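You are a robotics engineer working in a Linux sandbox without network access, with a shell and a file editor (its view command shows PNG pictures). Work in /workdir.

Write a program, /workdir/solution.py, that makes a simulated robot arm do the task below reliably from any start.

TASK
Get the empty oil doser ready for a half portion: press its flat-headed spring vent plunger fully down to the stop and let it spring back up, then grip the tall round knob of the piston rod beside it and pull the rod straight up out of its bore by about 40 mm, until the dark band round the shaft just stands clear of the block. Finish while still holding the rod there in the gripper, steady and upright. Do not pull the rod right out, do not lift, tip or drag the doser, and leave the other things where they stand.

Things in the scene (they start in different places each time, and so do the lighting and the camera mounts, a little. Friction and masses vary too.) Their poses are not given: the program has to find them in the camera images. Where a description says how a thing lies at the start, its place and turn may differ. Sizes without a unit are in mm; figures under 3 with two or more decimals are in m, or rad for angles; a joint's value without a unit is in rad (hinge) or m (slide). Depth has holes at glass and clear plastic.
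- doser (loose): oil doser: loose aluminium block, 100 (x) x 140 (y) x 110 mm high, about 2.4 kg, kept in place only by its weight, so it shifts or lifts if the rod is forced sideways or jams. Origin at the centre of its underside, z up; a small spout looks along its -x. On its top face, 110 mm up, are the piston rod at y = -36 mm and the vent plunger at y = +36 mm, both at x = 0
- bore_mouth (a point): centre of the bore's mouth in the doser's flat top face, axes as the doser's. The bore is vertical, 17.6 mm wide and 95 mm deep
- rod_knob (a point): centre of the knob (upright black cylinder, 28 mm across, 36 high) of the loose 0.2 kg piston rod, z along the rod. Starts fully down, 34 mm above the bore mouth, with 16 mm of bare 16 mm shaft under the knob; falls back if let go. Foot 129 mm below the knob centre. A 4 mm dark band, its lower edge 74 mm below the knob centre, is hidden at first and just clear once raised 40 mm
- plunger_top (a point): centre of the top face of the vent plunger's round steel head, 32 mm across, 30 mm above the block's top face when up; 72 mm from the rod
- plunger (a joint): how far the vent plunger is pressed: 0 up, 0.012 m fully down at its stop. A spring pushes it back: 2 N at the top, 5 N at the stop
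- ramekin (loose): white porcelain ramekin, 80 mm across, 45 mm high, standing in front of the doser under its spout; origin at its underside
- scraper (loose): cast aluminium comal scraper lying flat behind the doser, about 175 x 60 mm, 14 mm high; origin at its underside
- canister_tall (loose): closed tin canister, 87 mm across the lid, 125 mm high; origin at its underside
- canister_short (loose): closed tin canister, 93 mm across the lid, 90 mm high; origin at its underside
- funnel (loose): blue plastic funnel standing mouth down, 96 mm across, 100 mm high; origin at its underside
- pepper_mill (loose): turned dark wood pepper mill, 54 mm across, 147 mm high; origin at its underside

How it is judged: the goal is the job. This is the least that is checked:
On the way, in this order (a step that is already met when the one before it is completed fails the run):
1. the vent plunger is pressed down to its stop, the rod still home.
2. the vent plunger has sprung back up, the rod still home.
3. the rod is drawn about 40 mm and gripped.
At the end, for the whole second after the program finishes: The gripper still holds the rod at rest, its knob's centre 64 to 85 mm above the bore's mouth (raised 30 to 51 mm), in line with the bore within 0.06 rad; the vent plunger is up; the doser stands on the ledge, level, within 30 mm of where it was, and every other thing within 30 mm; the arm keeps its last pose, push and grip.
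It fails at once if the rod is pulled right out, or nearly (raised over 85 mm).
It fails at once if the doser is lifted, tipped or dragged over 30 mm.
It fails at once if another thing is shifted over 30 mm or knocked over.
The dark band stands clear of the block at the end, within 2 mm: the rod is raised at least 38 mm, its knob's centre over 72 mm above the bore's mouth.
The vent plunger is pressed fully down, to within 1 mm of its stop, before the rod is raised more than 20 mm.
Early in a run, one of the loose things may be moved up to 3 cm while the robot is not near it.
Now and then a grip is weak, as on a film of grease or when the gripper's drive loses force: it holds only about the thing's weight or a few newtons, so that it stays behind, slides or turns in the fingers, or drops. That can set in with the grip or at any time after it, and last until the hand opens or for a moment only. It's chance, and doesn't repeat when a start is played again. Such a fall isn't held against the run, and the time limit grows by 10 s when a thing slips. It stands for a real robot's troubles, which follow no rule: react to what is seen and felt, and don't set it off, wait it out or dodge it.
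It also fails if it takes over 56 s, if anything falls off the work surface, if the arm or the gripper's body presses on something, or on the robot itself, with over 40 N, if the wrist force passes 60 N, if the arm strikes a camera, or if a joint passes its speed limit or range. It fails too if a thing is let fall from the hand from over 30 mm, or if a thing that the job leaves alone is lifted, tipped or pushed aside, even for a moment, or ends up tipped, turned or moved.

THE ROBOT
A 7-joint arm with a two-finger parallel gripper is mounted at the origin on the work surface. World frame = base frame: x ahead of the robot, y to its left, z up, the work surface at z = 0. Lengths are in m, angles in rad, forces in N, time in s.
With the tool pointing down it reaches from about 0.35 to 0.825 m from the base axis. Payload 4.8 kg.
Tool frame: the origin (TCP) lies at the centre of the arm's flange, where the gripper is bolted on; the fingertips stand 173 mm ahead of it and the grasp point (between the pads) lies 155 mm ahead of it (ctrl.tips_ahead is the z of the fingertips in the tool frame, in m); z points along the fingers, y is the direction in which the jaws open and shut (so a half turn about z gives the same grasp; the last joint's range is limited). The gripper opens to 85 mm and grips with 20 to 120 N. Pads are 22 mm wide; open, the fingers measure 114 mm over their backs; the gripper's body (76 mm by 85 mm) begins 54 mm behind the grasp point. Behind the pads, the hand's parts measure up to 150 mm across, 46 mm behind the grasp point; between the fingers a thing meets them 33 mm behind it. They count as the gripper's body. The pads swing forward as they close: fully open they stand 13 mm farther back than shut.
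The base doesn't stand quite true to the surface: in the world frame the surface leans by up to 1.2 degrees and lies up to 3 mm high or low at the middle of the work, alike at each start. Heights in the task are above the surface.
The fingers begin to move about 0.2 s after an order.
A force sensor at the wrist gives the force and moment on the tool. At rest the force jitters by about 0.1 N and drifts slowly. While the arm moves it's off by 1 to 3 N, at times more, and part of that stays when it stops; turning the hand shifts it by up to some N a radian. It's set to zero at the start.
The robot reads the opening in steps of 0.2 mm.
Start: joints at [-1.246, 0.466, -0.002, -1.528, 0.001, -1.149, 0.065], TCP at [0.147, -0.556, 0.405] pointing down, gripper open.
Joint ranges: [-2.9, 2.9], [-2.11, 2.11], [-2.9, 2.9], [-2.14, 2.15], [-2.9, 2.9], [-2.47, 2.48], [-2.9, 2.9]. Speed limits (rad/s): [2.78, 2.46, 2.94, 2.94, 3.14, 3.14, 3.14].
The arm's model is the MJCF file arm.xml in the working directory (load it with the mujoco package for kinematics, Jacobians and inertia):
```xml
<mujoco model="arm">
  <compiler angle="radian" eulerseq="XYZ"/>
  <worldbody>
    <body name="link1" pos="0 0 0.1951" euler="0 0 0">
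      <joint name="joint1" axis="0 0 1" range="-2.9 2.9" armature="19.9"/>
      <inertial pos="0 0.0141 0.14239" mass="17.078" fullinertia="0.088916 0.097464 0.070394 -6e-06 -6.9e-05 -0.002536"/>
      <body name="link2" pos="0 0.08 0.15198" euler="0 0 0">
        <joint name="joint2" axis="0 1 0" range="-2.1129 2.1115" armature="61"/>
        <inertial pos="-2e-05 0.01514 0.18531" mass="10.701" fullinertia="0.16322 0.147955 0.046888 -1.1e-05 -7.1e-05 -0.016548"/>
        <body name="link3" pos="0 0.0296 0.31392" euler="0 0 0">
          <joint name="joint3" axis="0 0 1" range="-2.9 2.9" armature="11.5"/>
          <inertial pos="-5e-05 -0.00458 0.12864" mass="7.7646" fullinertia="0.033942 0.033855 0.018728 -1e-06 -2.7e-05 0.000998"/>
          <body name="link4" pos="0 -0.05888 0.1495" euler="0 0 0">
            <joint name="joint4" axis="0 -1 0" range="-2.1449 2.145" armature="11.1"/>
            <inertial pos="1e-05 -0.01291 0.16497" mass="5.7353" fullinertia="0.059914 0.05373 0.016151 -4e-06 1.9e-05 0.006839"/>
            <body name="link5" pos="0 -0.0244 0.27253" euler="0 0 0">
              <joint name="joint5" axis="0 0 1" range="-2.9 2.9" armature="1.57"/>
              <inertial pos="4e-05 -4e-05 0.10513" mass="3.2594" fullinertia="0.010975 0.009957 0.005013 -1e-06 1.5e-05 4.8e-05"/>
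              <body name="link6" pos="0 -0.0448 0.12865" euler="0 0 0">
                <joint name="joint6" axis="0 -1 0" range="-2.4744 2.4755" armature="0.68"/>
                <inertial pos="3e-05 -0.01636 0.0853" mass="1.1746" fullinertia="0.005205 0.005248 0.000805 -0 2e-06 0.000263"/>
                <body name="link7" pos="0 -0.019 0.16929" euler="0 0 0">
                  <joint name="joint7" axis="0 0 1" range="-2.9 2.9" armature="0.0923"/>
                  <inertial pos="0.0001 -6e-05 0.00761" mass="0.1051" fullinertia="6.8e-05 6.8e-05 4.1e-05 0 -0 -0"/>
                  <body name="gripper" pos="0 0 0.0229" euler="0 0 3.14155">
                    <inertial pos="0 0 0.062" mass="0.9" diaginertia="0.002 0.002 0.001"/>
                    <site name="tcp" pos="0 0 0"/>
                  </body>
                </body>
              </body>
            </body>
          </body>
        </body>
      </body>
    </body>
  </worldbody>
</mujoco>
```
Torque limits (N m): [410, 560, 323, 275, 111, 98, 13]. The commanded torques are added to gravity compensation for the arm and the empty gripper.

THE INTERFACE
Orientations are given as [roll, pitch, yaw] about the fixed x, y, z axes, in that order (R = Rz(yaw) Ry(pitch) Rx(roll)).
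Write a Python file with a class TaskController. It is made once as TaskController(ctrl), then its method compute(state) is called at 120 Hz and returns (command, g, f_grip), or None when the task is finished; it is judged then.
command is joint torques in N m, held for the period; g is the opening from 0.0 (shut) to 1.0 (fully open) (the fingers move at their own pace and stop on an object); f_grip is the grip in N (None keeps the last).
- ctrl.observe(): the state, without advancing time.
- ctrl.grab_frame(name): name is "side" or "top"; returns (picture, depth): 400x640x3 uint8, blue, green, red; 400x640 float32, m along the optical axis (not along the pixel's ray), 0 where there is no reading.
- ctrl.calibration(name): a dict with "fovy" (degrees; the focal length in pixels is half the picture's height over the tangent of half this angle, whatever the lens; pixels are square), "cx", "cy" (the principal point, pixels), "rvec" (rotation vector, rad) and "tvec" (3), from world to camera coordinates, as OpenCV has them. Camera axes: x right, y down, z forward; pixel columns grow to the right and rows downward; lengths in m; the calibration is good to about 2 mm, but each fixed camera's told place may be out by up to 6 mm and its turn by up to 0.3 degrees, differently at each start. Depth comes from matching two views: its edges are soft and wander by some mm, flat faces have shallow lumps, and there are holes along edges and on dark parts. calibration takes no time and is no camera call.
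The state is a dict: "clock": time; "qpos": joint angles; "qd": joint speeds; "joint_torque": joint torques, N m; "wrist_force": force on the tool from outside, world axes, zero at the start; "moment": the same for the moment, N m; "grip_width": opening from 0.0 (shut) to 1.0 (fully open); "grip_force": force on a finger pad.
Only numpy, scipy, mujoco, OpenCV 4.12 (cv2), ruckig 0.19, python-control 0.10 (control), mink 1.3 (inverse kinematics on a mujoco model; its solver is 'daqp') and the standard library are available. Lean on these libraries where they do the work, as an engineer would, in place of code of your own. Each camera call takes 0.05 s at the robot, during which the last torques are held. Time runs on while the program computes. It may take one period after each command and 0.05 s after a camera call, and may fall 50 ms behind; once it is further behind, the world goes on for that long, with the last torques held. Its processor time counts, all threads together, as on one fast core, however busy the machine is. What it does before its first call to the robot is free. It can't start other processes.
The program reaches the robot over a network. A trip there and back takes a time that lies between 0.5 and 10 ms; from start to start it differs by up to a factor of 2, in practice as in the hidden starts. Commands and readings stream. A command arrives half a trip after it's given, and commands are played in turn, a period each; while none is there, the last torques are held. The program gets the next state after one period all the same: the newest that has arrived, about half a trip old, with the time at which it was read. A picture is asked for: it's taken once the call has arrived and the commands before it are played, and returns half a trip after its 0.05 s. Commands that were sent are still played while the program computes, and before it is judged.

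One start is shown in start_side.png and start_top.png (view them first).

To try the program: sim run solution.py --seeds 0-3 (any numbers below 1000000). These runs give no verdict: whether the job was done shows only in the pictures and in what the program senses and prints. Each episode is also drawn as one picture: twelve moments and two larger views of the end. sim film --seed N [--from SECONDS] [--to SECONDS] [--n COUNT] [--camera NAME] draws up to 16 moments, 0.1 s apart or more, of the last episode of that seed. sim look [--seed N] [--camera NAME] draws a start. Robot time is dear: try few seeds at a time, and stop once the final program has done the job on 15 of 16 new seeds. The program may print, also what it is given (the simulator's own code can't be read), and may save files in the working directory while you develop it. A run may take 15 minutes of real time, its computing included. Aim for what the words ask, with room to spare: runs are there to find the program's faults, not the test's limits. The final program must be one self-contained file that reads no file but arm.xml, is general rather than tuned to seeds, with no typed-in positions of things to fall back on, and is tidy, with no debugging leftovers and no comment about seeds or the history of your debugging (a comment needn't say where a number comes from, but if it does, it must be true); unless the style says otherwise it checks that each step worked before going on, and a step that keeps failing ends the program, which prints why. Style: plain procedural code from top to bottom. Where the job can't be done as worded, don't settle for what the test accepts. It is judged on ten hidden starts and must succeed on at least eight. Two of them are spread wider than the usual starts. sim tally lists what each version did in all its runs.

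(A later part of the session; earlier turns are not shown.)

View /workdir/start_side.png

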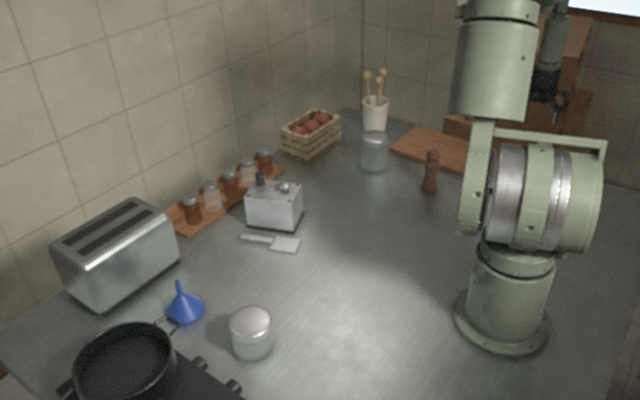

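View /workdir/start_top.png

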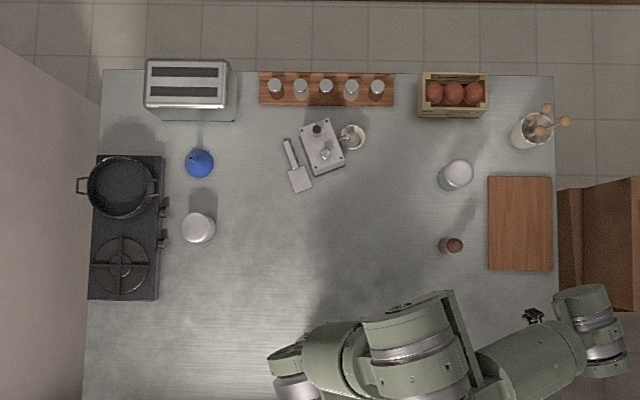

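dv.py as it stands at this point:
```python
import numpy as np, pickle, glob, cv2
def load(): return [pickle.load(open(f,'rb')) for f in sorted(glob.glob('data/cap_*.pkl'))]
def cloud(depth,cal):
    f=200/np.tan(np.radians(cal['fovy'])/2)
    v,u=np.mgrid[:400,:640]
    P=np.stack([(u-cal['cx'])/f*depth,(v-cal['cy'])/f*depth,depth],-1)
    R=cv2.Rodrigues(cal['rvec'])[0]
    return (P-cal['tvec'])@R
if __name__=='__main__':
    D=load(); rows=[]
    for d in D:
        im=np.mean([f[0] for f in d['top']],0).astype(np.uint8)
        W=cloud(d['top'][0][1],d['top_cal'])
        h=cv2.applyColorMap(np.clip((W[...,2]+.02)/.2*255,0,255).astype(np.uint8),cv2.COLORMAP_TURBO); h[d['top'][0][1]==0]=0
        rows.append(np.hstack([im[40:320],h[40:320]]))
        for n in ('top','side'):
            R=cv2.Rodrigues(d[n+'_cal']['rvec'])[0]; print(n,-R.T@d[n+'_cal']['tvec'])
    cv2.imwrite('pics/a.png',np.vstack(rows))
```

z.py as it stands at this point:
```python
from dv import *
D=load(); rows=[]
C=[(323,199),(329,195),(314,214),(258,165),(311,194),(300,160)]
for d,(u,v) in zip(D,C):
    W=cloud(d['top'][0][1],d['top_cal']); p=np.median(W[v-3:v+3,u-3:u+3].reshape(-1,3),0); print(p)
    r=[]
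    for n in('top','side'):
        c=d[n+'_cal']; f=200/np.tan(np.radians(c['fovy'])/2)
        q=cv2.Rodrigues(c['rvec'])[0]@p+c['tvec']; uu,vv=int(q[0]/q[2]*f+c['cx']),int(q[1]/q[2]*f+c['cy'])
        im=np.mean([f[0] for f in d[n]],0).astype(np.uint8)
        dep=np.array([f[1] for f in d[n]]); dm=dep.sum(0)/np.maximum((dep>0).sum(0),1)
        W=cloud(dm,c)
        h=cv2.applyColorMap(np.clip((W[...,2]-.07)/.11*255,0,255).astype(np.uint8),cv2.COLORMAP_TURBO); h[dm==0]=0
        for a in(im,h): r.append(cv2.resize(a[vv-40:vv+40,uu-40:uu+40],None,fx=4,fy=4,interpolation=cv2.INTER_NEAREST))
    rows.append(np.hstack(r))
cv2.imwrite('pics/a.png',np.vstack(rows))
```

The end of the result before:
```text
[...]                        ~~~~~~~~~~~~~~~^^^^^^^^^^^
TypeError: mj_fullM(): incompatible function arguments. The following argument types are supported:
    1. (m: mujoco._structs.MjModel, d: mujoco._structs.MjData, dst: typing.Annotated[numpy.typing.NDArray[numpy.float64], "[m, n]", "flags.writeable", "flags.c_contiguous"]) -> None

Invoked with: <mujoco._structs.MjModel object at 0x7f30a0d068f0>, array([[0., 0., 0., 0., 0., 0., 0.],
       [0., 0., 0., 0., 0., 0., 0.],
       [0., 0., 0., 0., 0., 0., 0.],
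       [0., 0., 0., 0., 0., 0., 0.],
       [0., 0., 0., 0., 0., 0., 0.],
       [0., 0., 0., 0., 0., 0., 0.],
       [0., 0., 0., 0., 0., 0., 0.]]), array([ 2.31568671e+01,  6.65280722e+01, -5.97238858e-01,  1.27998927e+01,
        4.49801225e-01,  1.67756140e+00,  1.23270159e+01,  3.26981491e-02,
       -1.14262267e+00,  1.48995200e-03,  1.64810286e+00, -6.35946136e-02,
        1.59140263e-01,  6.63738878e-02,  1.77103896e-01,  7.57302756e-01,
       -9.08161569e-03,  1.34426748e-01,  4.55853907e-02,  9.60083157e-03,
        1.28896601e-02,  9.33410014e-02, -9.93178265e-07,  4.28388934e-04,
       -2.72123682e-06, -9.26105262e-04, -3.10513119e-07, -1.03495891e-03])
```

```bash
cd /workdir; cat > solution.py <<'E'
"""Vent the oil doser, then draw its piston rod 40 mm and hold it there."""
from types import SimpleNamespace

import cv2
import mink
import mujoco
import numpy as np
import ruckig
from scipy.spatial.transform import Rotation

DT = 1 / 120
X, Y, Z, YAW = np.eye(4)

BLOCK_HALF = np.array([0.050, 0.070])
BLOCK_HEIGHT = 0.110
SPACING = 0.072
KNOB_RADIUS, KNOB_HALF, KNOB_CENTRE = 0.014, 0.018, 0.034
KNOB_TOP = KNOB_CENTRE + KNOB_HALF
PLUNGER_RADIUS, PLUNGER_TOP, PLUNGER_STROKE = 0.016, 0.030, 0.012
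FULL_OPENING = 0.085
CELL = 0.005
MAP_LOW, MAP_HIGH = np.array([0.25, -0.50]), np.array([0.90, 0.50])


class StepFailed(Exception):
    pass


# ---------------------------------------------------------------- vision

def make_view(calibration, frames, level):
    turn = Rotation.from_rotvec(calibration["rvec"]).as_matrix() @ level
    view = SimpleNamespace(turn=turn, eye=-turn.T @ calibration["tvec"],
                           focal=200 / np.tan(np.radians(calibration["fovy"]) / 2),
                           centre=np.array([calibration["cx"], calibration["cy"]]))
    view.grey = np.mean([cv2.cvtColor(f[0], cv2.COLOR_BGR2GRAY) for f in frames], axis=0, dtype=np.float32)
    depths = np.array([f[1] for f in frames])
    view.depth = depths.sum(axis=0) / np.maximum((depths > 0).sum(axis=0, dtype=np.float32), 1)
    return view


def rays(view, pixels):
    return np.c_[(pixels - view.centre) / view.focal, np.ones(len(pixels))] @ view.turn


def project(view, points):
    local = (points - view.eye) @ view.turn.T
    return view.focal * local[..., :2] / local[..., 2:] + view.centre


def work_points(view):
    rows, cols = np.nonzero(view.depth)
    points = view.eye + rays(view, np.c_[cols, rows]) * view.depth[rows, cols, None]
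    return points[((points[:, :2] > MAP_LOW) & (points[:, :2] < MAP_HIGH)).all(axis=1)]


def fit_surface(points):
    points = points[abs(points[:, 2]) < 0.03][::5]
    design = np.c_[points[:, :2], np.ones(len(points))]
    keep = np.ones(len(points), bool)
    for tolerance in (0.010, 0.006, 0.004, 0.004):
        plane = np.linalg.lstsq(design[keep], points[keep, 2], rcond=None)[0]
        keep = abs(design @ plane - points[:, 2]) < tolerance
    return plane


def heading(angle):
    return np.array([np.cos(angle), np.sin(angle)])


def doser_template(angle):
    grid = np.stack(np.mgrid[-20:21, -20:21], axis=-1) * CELL
    along, across = grid @ heading(angle), grid @ heading(angle + np.pi / 2)
    outside = np.maximum(abs(across) - BLOCK_HALF[0], abs(along) - BLOCK_HALF[1])
    height = np.where(outside < 0, 0.0, -0.04)
    height[np.hypot(along + SPACING / 2, across) < KNOB_RADIUS] = KNOB_TOP
    height[np.hypot(along - SPACING / 2, across) < PLUNGER_RADIUS] = PLUNGER_TOP
    return cv2.GaussianBlur(height.astype(np.float32), (0, 0), 0.8)


def find_doser(view):
    points = work_points(view)
    plane = fit_surface(points)
    height = points[:, 2] - points[:, :2] @ plane[:2] - plane[2] - BLOCK_HEIGHT
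    shape = np.ceil((MAP_HIGH - MAP_LOW) / CELL).astype(int) + 1
    cells = np.rint((points[:, :2] - MAP_LOW) / CELL).astype(int)
    relief = np.full(shape, -0.04, np.float32)
    np.maximum.at(relief, tuple(cells.T), np.minimum(height, 0.06).astype(np.float32))
    relief = cv2.morphologyEx(relief, cv2.MORPH_CLOSE, np.ones((2, 2), np.uint8)) if 0 else relief
    best = (np.inf,)
    for angle in np.radians(np.arange(0, 360, 6)):
        template = doser_template(angle)
        misfit, _, place, _ = cv2.minMaxLoc(cv2.matchTemplate(relief, template, cv2.TM_SQDIFF))
        best = min(best, (np.sqrt(misfit / template.size), angle, place))
    misfit, angle, place = best
    centre = MAP_LOW + (np.array(place[::-1]) + 20) * CELL
    bumps = []
    for side in (-1, 1):
        xy = centre + side * SPACING / 2 * heading(angle)
        for _ in range(2):
            weight = np.clip(height - 0.012, 0, 0.02) * (np.linalg.norm(points[:, :2] - xy, axis=1) < 0.027)
            xy = weight @ points[:, :2] / max(weight.sum(), 1e-9)
        bumps.append(xy)
    return SimpleNamespace(misfit=misfit, angle=angle, centre=centre, knob=bumps[0], plunger=bumps[1], plane=plane,
                           top=centre @ plane[:2] + plane[2] + BLOCK_HEIGHT)


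def find_knob(view, guess, reach=5):
    ring = KNOB_RADIUS * np.c_[heading(np.linspace(0, 2 * np.pi, 24)).T, np.zeros(24)]
    rims = np.vstack([ring + KNOB_HALF * Z[:3], ring - KNOB_HALF * Z[:3]]) + guess
    pixel, zoom, half = project(view, guess), 4, 14
    outline = (project(view, rims) - pixel + half) * zoom
    shape = np.zeros((2 * half * zoom + 1,) * 2, np.float32)
    cv2.fillConvexPoly(shape, cv2.convexHull(np.rint(outline * 16).astype(np.int32)), 1, shift=4)
    shape = cv2.GaussianBlur(shape, (0, 0), 0.6 * zoom)
    surround = cv2.GaussianBlur(shape, (0, 0), 2.0 * zoom)
    size = 2 * (half + reach) * zoom + 1
    warp = np.c_[np.eye(2) / zoom, pixel - half - reach]
    patch = cv2.warpAffine(np.log(view.grey + 10), warp, (size, size), flags=cv2.INTER_CUBIC | cv2.WARP_INVERSE_MAP)
    kernel = surround - shape
    _, score, _, place = cv2.minMaxLoc(cv2.matchTemplate(patch, kernel / abs(kernel).sum() * 2, cv2.TM_CCORR))
    ray = rays(view, pixel[None] + np.array(place) / zoom - reach)[0]
    return view.eye + ray * (guess[2] - view.eye[2]) / ray[2], score
E
cat > t1.py <<'E'
from dv import *
import solution as S, time
np.set_printoptions(precision=1,suppress=True)
cv2.setNumThreads(1)
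for d in load():
    for n in('top','side'):
        t=time.process_time()
        v=S.make_view(d[n+'_cal'],d[n][:3],np.eye(3)); r=S.find_doser(v)
        k,s=S.find_knob(v,np.r_[r.knob,r.top+S.KNOB_CENTRE])
        print(n.ljust(4),'%.4f'%r.misfit,'%.0f %.0f'%(np.degrees(r.angle),np.degrees(np.arctan2(*(r.plunger-r.knob)[::-1]))%360),r.knob*1e3,r.plunger*1e3,'%.1f'%(1e3*np.linalg.norm(r.plunger-r.knob)),k*1e3,'%.2f t%.3f'%(s,time.process_time()-t))
E
python3 t1.py
```

```text
top  0.0053 90 86 [520.9 -25.1] [526.7  51.6] 76.9 [519.4 -20.7 145.9] 0.66 t0.375
side 0.0121 84 82 [516.7 -17.6] [526.4  49.2] 67.5 [523.8 -22.3 142.9] 0.37 t0.298
top  0.0045 324 324 [516.2  -9. ] [576.  -53.1] 74.3 [518.5  -6.7 147.2] 0.79 t0.320
side 0.0128 324 320 [513.3  -6.3] [564.2 -49.8] 66.9 [516.1  -5.6 135. ] 0.46 t0.288
top  0.0044 168 172 [494.5   9.2] [424.5  19.4] 70.7 [494.5   8.5 146.8] 0.72 t0.306
side 0.0115 168 172 [495.2  18.2] [426.3  28.3] 69.7 [498.6  13.8 146.6] 0.35 t0.285
top  0.0046 66 64 [619.3 154.7] [648.9 215.8] 67.9 [619.4 150.9 133.1] 0.50 t0.305
side 0.0116 66 62 [618.  143.7] [652.2 208.3] 73.0 [622.1 140.2 135.6] 0.32 t0.272
top  0.0057 132 135 [590.2  -8.1] [537.2  45.1] 75.0 [585.7  -4.9 138.6] 0.71 t0.288
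side 0.0126 138 134 [583.7  -2.4] [535.7  46.6] 68.6 [588.6  -6.3 140.3] 0.29 t0.285
top  0.0053 168 167 [684.8  44.2] [612.8  60.6] 73.9 [681.7  45.  141.1] 0.49 t0.319
side 0.0119 168 169 [682.9  49.9] [614.7  63.6] 69.6 [687.5  48.8 142.9] 0.20 t0.271
```

```bash
cd /workdir; cp solution.py vis.py; cat > exp1_body.py <<'E'

def make_robot(ctrl):
    model = mujoco.MjModel.from_xml_path("arm.xml")
    model.opt.gravity[:] = 0
    r = SimpleNamespace(ctrl=ctrl, model=model, data=mujoco.MjData(model), level=np.eye(3))
    r.ik = mink.Configuration(model)
    r.tool_task = mink.FrameTask("tcp", "site", position_cost=1.0, orientation_cost=0.3)
    r.posture_task = mink.PostureTask(model, cost=np.array([0, 0, 0.02, 0, 0, 0, 0]))
    r.planner, r.plan_in, r.plan_out = ruckig.Ruckig(4, DT), ruckig.InputParameter(4), ruckig.OutputParameter(4)
    r.opening, r.squeeze = FULL_OPENING, 20.0
    r.integral, r.ref_speed = np.zeros(7), np.zeros(7)
    r.forces=[]
    r.tag=''
    return r

def sense(r, state):
    r.state = state
    r.data.qpos[:], r.data.qvel[:] = state["qpos"], state["qd"]
    mujoco.mj_forward(r.model, r.data)
    axes = r.level.T @ r.data.site_xmat[0].reshape(3, 3)
    r.tips = r.level.T @ r.data.site_xpos[0] + r.ctrl.tips_ahead * axes[:, 2]
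    r.yaw = np.arctan2(axes[1, 1], axes[0, 1])
    r.force = r.level.T @ state["wrist_force"]

def start_servo(r):
    r.ik.update(r.state["qpos"])
    r.posture_task.set_target(r.state["qpos"])
    r.pose = np.r_[r.tips, r.yaw]
    r.plan_in.current_position = r.pose

WN=22.
def servo(r):
    jaw = np.r_[heading(r.pose[3]), 0]
    down = -Z[:3]
    axes = r.level @ np.c_[np.cross(jaw, down), jaw, down]
    flange = r.level @ (r.pose[:3] - r.ctrl.tips_ahead * down)
    r.tool_task.set_target(mink.SE3.from_rotation_and_translation(mink.SO3.from_matrix(axes), flange))
    q_ref = r.ik.q
    speed = mink.solve_ik(r.ik, [r.tool_task, r.posture_task], DT, "daqp", damping=1e-7)
    speed = np.clip(speed, r.ref_speed-10*DT, r.ref_speed+10*DT)
    r.ik.integrate_inplace(speed, DT)
    error = q_ref - r.ref_speed*DT - r.state["qpos"]
    r.integral += error * DT
    accel = (speed - r.ref_speed) / DT + WN**2 * error + 1.7 * WN * (r.ref_speed - r.state["qd"]) + 0.2*WN**3 * r.integral
    r.ref_speed = speed
    torque = np.zeros(7)
    mujoco.mj_mulM(r.model, r.data, torque, accel)
    torque += r.data.qfrc_bias
    LOG.append(dict(t=r.state['clock'],tag=r.tag,pose=r.pose.copy(),tips=r.tips,yaw=r.yaw,f=r.force,m=r.state['moment'],e=error,tau=torque,qd=r.state['qd'],jt=r.state['joint_torque'],w=r.state['grip_width']*.085,gf=r.state['grip_force'],o=r.opening))
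    yield torque, r.opening / FULL_OPENING, r.squeeze

def hold(r, seconds):
    for _ in range(round(seconds/DT)): yield from servo(r)

def move(r, target, speed, accel=0.5, until=None):
    p=r.plan_in
    p.control_interface=ruckig.ControlInterface.Position
    p.synchronization=ruckig.Synchronization.Phase
    p.target_position=target
    p.max_velocity=[speed]*3+[1.5]; p.max_acceleration=[accel]*3+[4]; p.max_jerk=[accel*10]*3+[30]
    stopped=False
    while True:
        if until and not stopped and until():
            stopped=True; p.control_interface=ruckig.ControlInterface.Velocity
        res=r.planner.update(p,r.plan_out); r.plan_out.pass_to_input(p)
        r.pose=np.array(r.plan_out.new_position)
        yield from servo(r)
        if res!=ruckig.Result.Working: return stopped

LOG=[]; PICS=[]
def look(r,name,n=3):
    fr=[r.ctrl.grab_frame(name) for _ in range(n)]
    PICS.append((r.tag,name,fr,r.ctrl.calibration(name),r.level,r.tips,r.yaw))
    return make_view(r.ctrl.calibration(name),fr,r.level)

def near(a,b): return b+(a-b+np.pi/2)%np.pi-np.pi/2

def job(r):
    v=look(r,'top',1); pl=fit_surface(work_points(v))
    r.level=Rotation.align_vectors([[-pl[0],-pl[1],1]],[[0,0,1]])[0].as_matrix()
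    sense(r,r.state); start_servo(r); print('yaw0',r.yaw)
    res=[]
    for n in('top','side'):
        v=look(r,n); d=find_doser(v); k,s=find_knob(v,np.r_[d.knob,d.top+KNOB_CENTRE]); res.append((k,d.plunger-d.knob,d.top)); print(k)
    knob=np.mean([a[0] for a in res],0); u=np.mean([a[1] for a in res],0); u/=np.linalg.norm(u); top=np.mean([a[2] for a in res])
    pl=knob[:2]+SPACING*u
    sight=knob-v.eye; gy=near(np.arctan2(sight[1],sight[0])+np.pi/2,-np.pi/2-0.3)
    print(knob,top,gy)
    r.tag='transit'; r.opening=0
    yield from hold(r,.3)
    yield from move(r,np.r_[knob[:2],top+.125,gy],.4,.8)
    yield from hold(r,.5); look(r,'side')
    r.tag='toplunger'
    yield from move(r,np.r_[pl,top+.125,gy],.15)
    yield from move(r,np.r_[pl,top+.05,gy],.15)
    yield from hold(r,.5); r.tag='press'; f0=r.force
    yield from move(r,np.r_[pl,top+.0,gy],.01,until=lambda:r.force[2]-f0[2]>10)
    yield from hold(r,.5); top=r.tips[2]-.018; print('top',top); r.tag='release'
    yield from move(r,np.r_[pl,top+.035,gy],.01)
    yield from hold(r,.5); r.tag='toknob'
    yield from move(r,np.r_[pl,top+.075,gy],.1); r.opening=.064
    yield from move(r,np.r_[knob[:2],top+.075,gy+np.pi/2],.1)
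    c=knob[:2].copy()
    for yaw in (gy+np.pi/2,gy):
        r.tag='turn'
        yield from move(r,np.r_[c,top+.036,yaw],.05)
        xs=[]
        for s in(1,-1):
            yield from hold(r,.4); r.tag='probe'; f0=r.force; j=heading(yaw)*s
            yield from move(r,np.r_[c+j*.035,top+.036,yaw],.008,until=lambda:(f0-r.force)[:2]@j>2.5)
            yield from hold(r,.2); xs.append(r.tips[:2]); r.tag='back'
            yield from move(r,np.r_[c,top+.036,yaw],.05)
        c=c+heading(yaw)*(heading(yaw)@(np.mean(xs,0)-c)); print('gap',np.linalg.norm(xs[0]-xs[1]),r.state['grip_width']*.085,c)
    r.tag='down'
    yield from move(r,np.r_[c,top+.020,gy],.05)
    yield from hold(r,.3); look(r,'side')
    r.tag='close'; r.opening=.036
    yield from hold(r,.8)
    r.squeeze=40
    for o in np.arange(.036,.022,-.01*DT):
        r.opening=o; yield from servo(r)
    yield from hold(r,.4); r.opening=0
    yield from hold(r,.6); look(r,'side'); r.tag='lift'
    yield from move(r,np.r_[c,top+.062,gy],.03)
    yield from hold(r,.6); look(r,'side')
    yield from hold(r,.6)
    import pickle,time
    pickle.dump((LOG,PICS,c,top),open('data/exp_%d.pkl'%(time.time()*1000),'wb'))

class TaskController:
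    def __init__(s,ctrl):
        s.r=make_robot(ctrl); s.j=job(s.r)
    def compute(s,state):
        sense(s.r,state); return next(s.j,None)
E
cat vis.py exp1_body.py > exp1.py; time sim run exp1.py --seeds 0; ls pics data; python3 -c "import matplotlib; print(matplotlib.__version__)"
```

```text
seed 0: ran (38.1 s, 0.3 s of it while the program computed)
  peaks (forces smoothed over 0.04 s; joint_speed as a share of its limit): {'wrist_N': 35.12, 'joint_speed': 0.49}
  printed:
    yaw0 -2.8827244797015528
    [ 0.51721006 -0.00777841  0.15152274]
    [ 0.51465736 -0.00673606  0.13942551]
    [ 0.51593371 -0.00725724  0.14547413] 0.11147412624967554 -2.486009392790331
    top 0.114825744775417
    gap 0.040360136750176655 0.06392418032786885 [ 0.51624526 -0.00766234]
    gap 0.040099610558960344 0.06392418032786885 [ 0.51536309 -0.00834078]
seed 0 drawn, picture: /workdir/pics/film_7_0.png
1 run
data:
cap_1799217136252.pkl
cap_1799217136316.pkl
cap_1799217136716.pkl
cap_1799217136842.pkl
cap_1799217142091.pkl
cap_1799217142262.pkl
exp_1799217470875.pkl

pics:
a.png
film_7_0.png
3.11.2

real	1m3.274s
user	0m0.028s
sys	0m0.008s
```

```bash
cd /workdir; cat > pl.py <<'E'
import pickle,glob,sys,numpy as np,matplotlib; matplotlib.use('Agg'); import matplotlib.pyplot as P
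f=sorted(glob.glob('data/exp_*.pkl'))[int(sys.argv[1])]
L=pickle.load(open(f,'rb'))[0]
if len(sys.argv)>2: L=[l for l in L if float(sys.argv[2])<l['t']<float(sys.argv[3])]
g=lambda k:np.array([l[k] for l in L]); t=g('t')
fig,a=P.subplots(7,1,figsize=(18,16),sharex=True)
a[0].plot(t,g('f')); a[0].set_ylabel('F'); a[0].set_ylim(-8,16)
a[1].plot(t,1e3*(g('tips')-g('pose')[:,:3])); a[1].set_ylim(-2,2); a[1].set_ylabel('err')
a[2].plot(t,1e3*(g('tips')-g('tips')[-1])); a[2].set_ylim(-70,70)
a[3].plot(t,g('w')*1e3,t,g('o')*1e3,t,g('gf'))
a[4].plot(t,g('tau')); a[4].set_ylim(-25,25)
a[5].plot(t,g('e')*1e3); a[5].set_ylim(-5,5)
a[6].plot(t,g('m'))
for i in range(1,len(L)):
    if L[i]['tag']!=L[i-1]['tag']: a[0].text(t[i],12,L[i]['tag'],rotation=90)
for x in a:x.grid()
P.tight_layout();P.savefig('pics/a.png',dpi=90)
E
python3 pl.py -1
```

View /workdir/pics/a.png

View /workdir/pics/film_7_0.png

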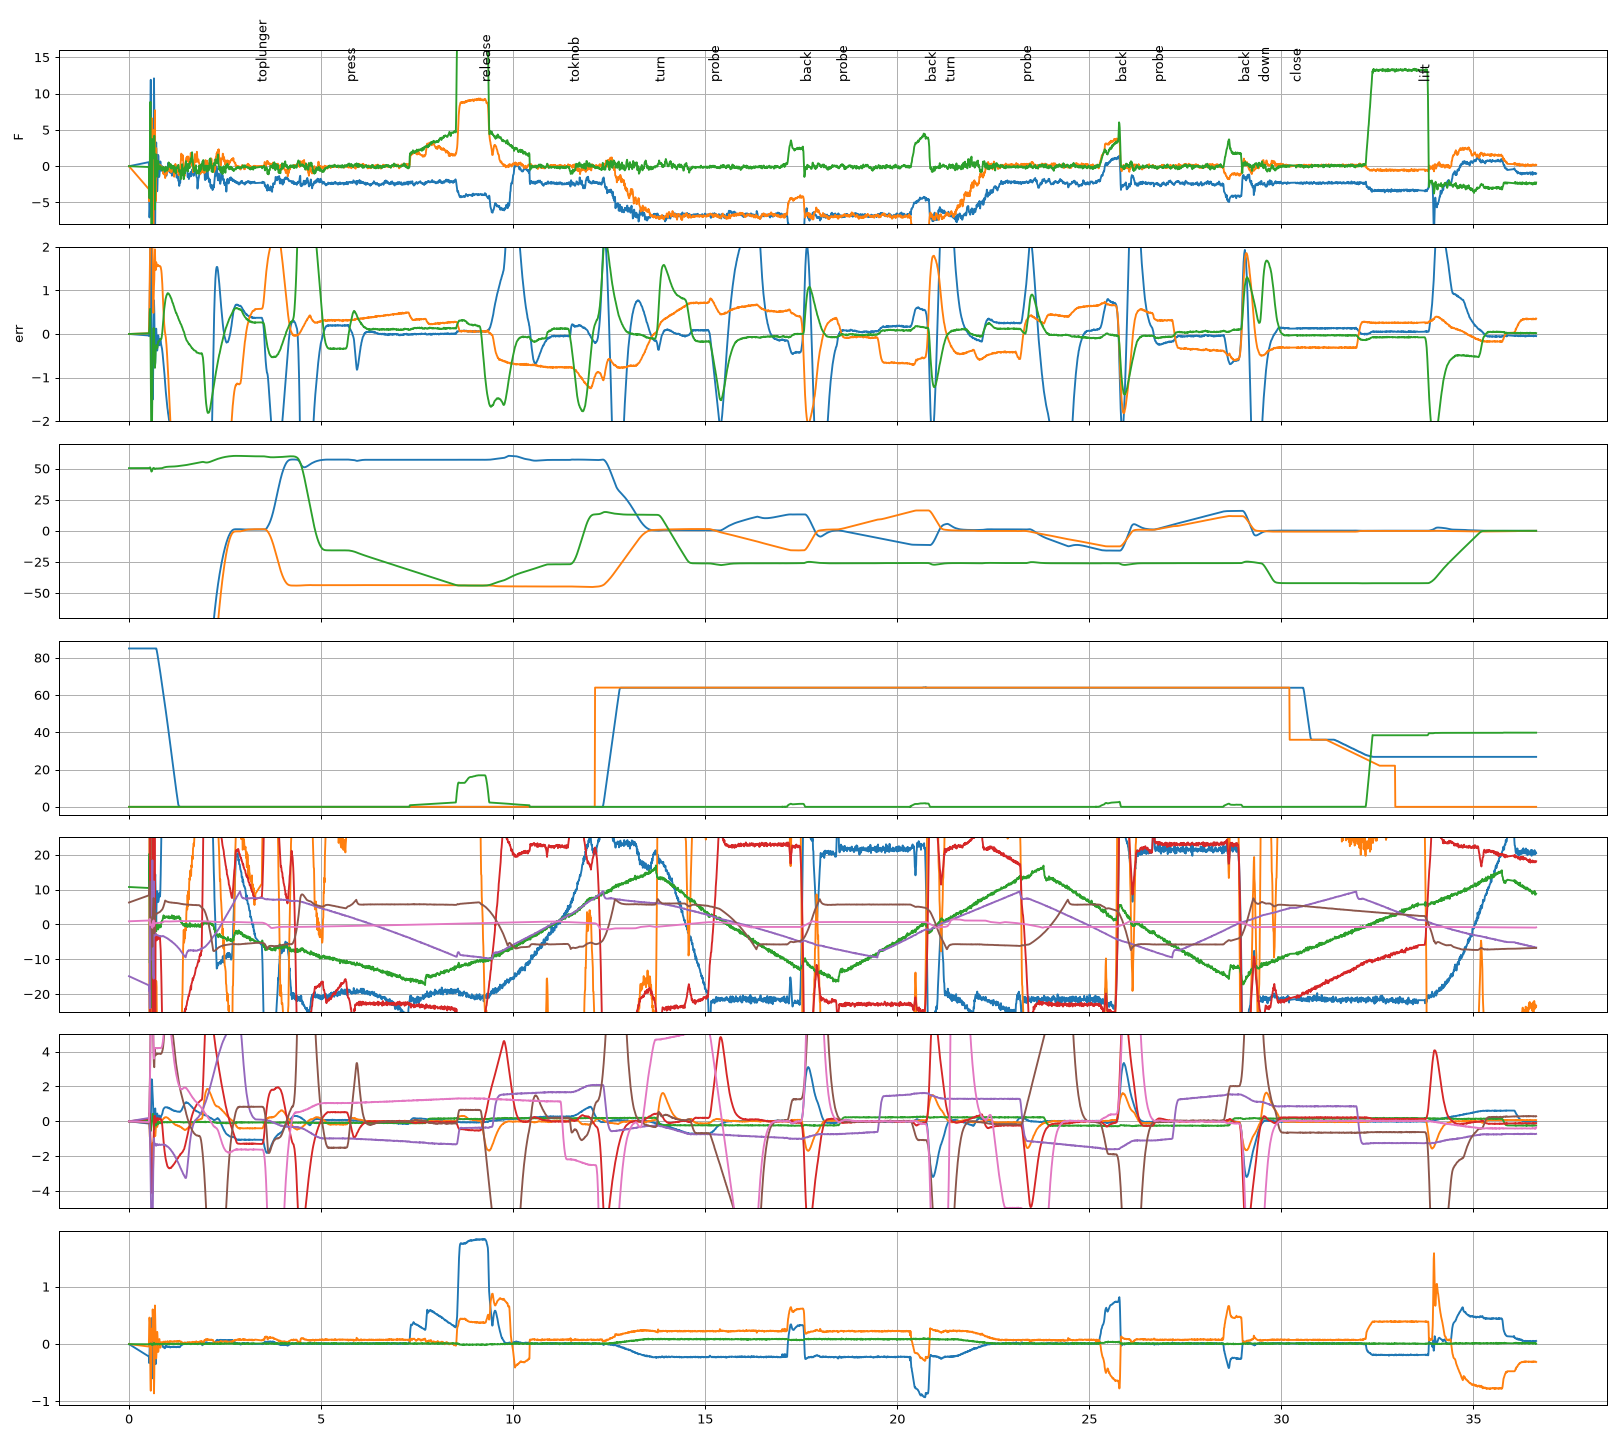

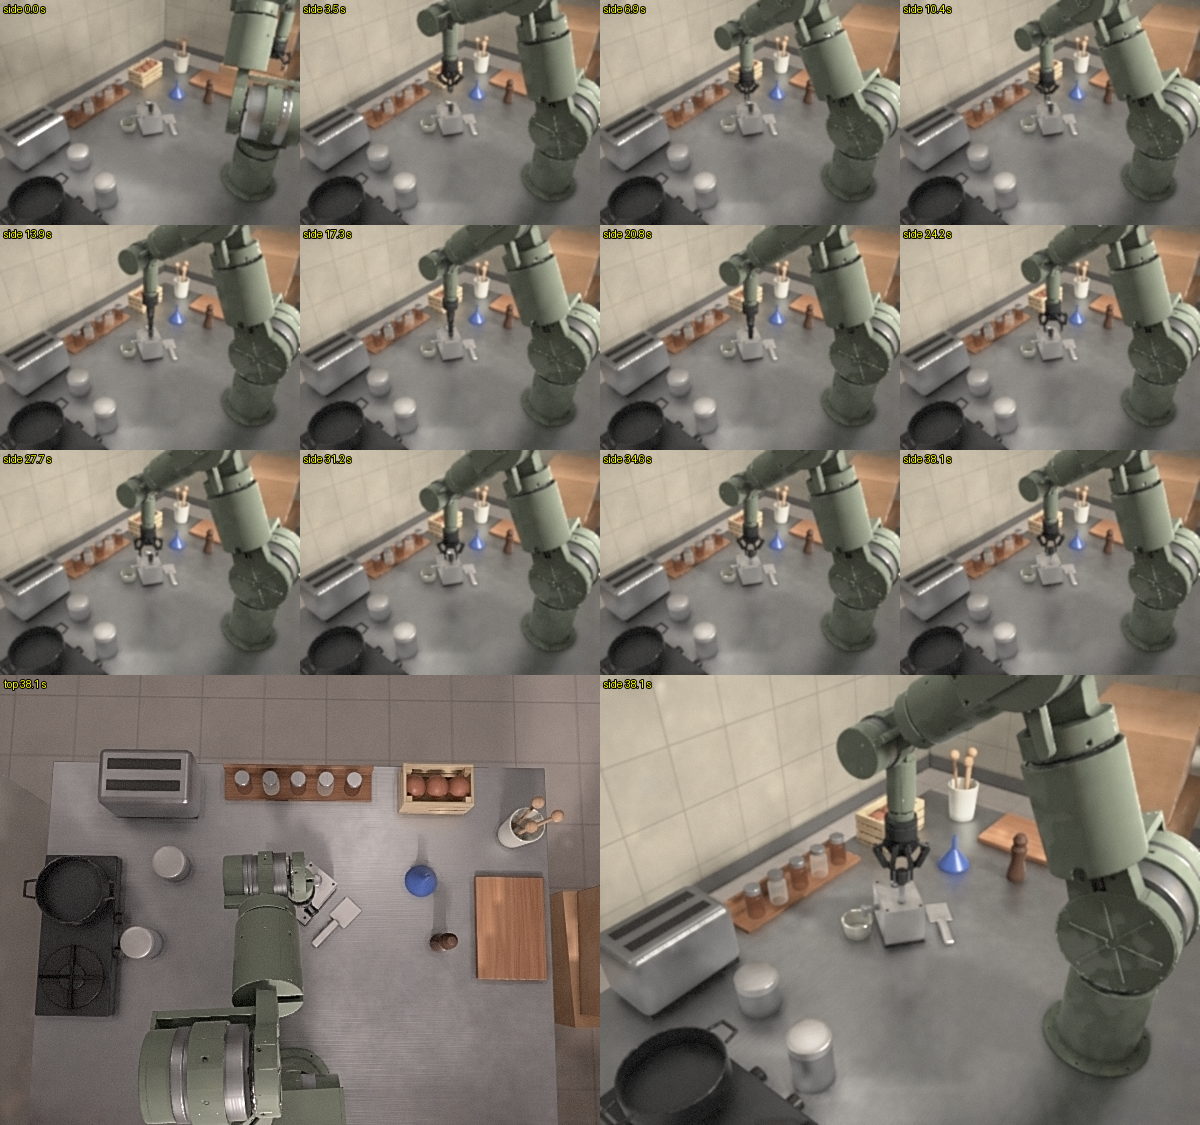

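```bash
cd /workdir; cat > fr.py <<'E'
import pickle,glob,sys,numpy as np,matplotlib; matplotlib.use('Agg'); import matplotlib.pyplot as P
import cv2, vis as S
L,PICS,c,top=pickle.load(open(sorted(glob.glob('data/exp_*.pkl'))[-1],'rb'))
g=lambda k:np.array([l[k] for l in L]); t=g('t')
qd,tau=g('qd'),g('tau')
from scipy.ndimage import uniform_filter1d as U
acc=U(np.gradient(qd,axis=0)*120,9,axis=0)
fig,a=P.subplots(4,4,figsize=(18,14)); a=a.ravel()
for j in range(7):
    k=(abs(acc[:,j])<.15)&(t>1)
    a[j].plot(U(qd[:,j],5)[k],U(tau[:,j],5)[k],'.',ms=2); a[j].set_xscale('symlog',linthresh=.01); a[j].grid(); a[j].set_title(j+1)
a[7].hist(np.diff(t)[np.diff(t)<.03],50)
for i,(t0,t1) in enumerate([(7,10.6),(16.9,17.8),(20.2,21),(25.1,26),(28.3,29.2)]):
    k=(t>t0)&(t<t1); a[8+i].plot(t[k],(g('f')-g('f')[k][0])[k]); a[8+i].plot(t[k],g('gf')[k],'k'); a[8+i].grid()
k=(t>7)&(t<10.6); a[13].plot(g('tips')[k,2]*1e3,g('f')[k,2]); a[13].grid()
k=(t>31.8)&(t<33); a[14].plot(t[k],g('w')[k]*1e3,t[k],g('gf')[k],t[k],g('f')[k,2]); a[14].grid()
P.tight_layout();P.savefig('pics/a.png',dpi=90)
r=[];r2=[]
for tag,name,fr,cal,lev,tips,yaw in PICS[2:]:
    v=S.make_view(cal,fr,lev); u,w=S.project(v,np.r_[c,top+.05]).astype(int)
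    r.append(cv2.resize(np.mean([f[0] for f in fr],0).astype(np.uint8)[w-35:w+35,u-22:u+22],None,fx=8,fy=8,interpolation=cv2.INTER_CUBIC))
    d0=((np.r_[c,top+.05]-v.eye)@v.turn.T)[2]
    h=cv2.applyColorMap(np.clip((v.depth-d0+.08)/.16*255,0,255).astype(np.uint8),cv2.COLORMAP_TURBO); h[v.depth==0]=0
    r2.append(cv2.resize(h[w-35:w+35,u-22:u+22],None,fx=8,fy=8,interpolation=cv2.INTER_NEAREST))
cv2.imwrite('pics/b.png',np.vstack([np.hstack(r),np.hstack(r2)]))
E
python3 fr.py
```

View /workdir/pics/a.png

View /workdir/pics/b.png

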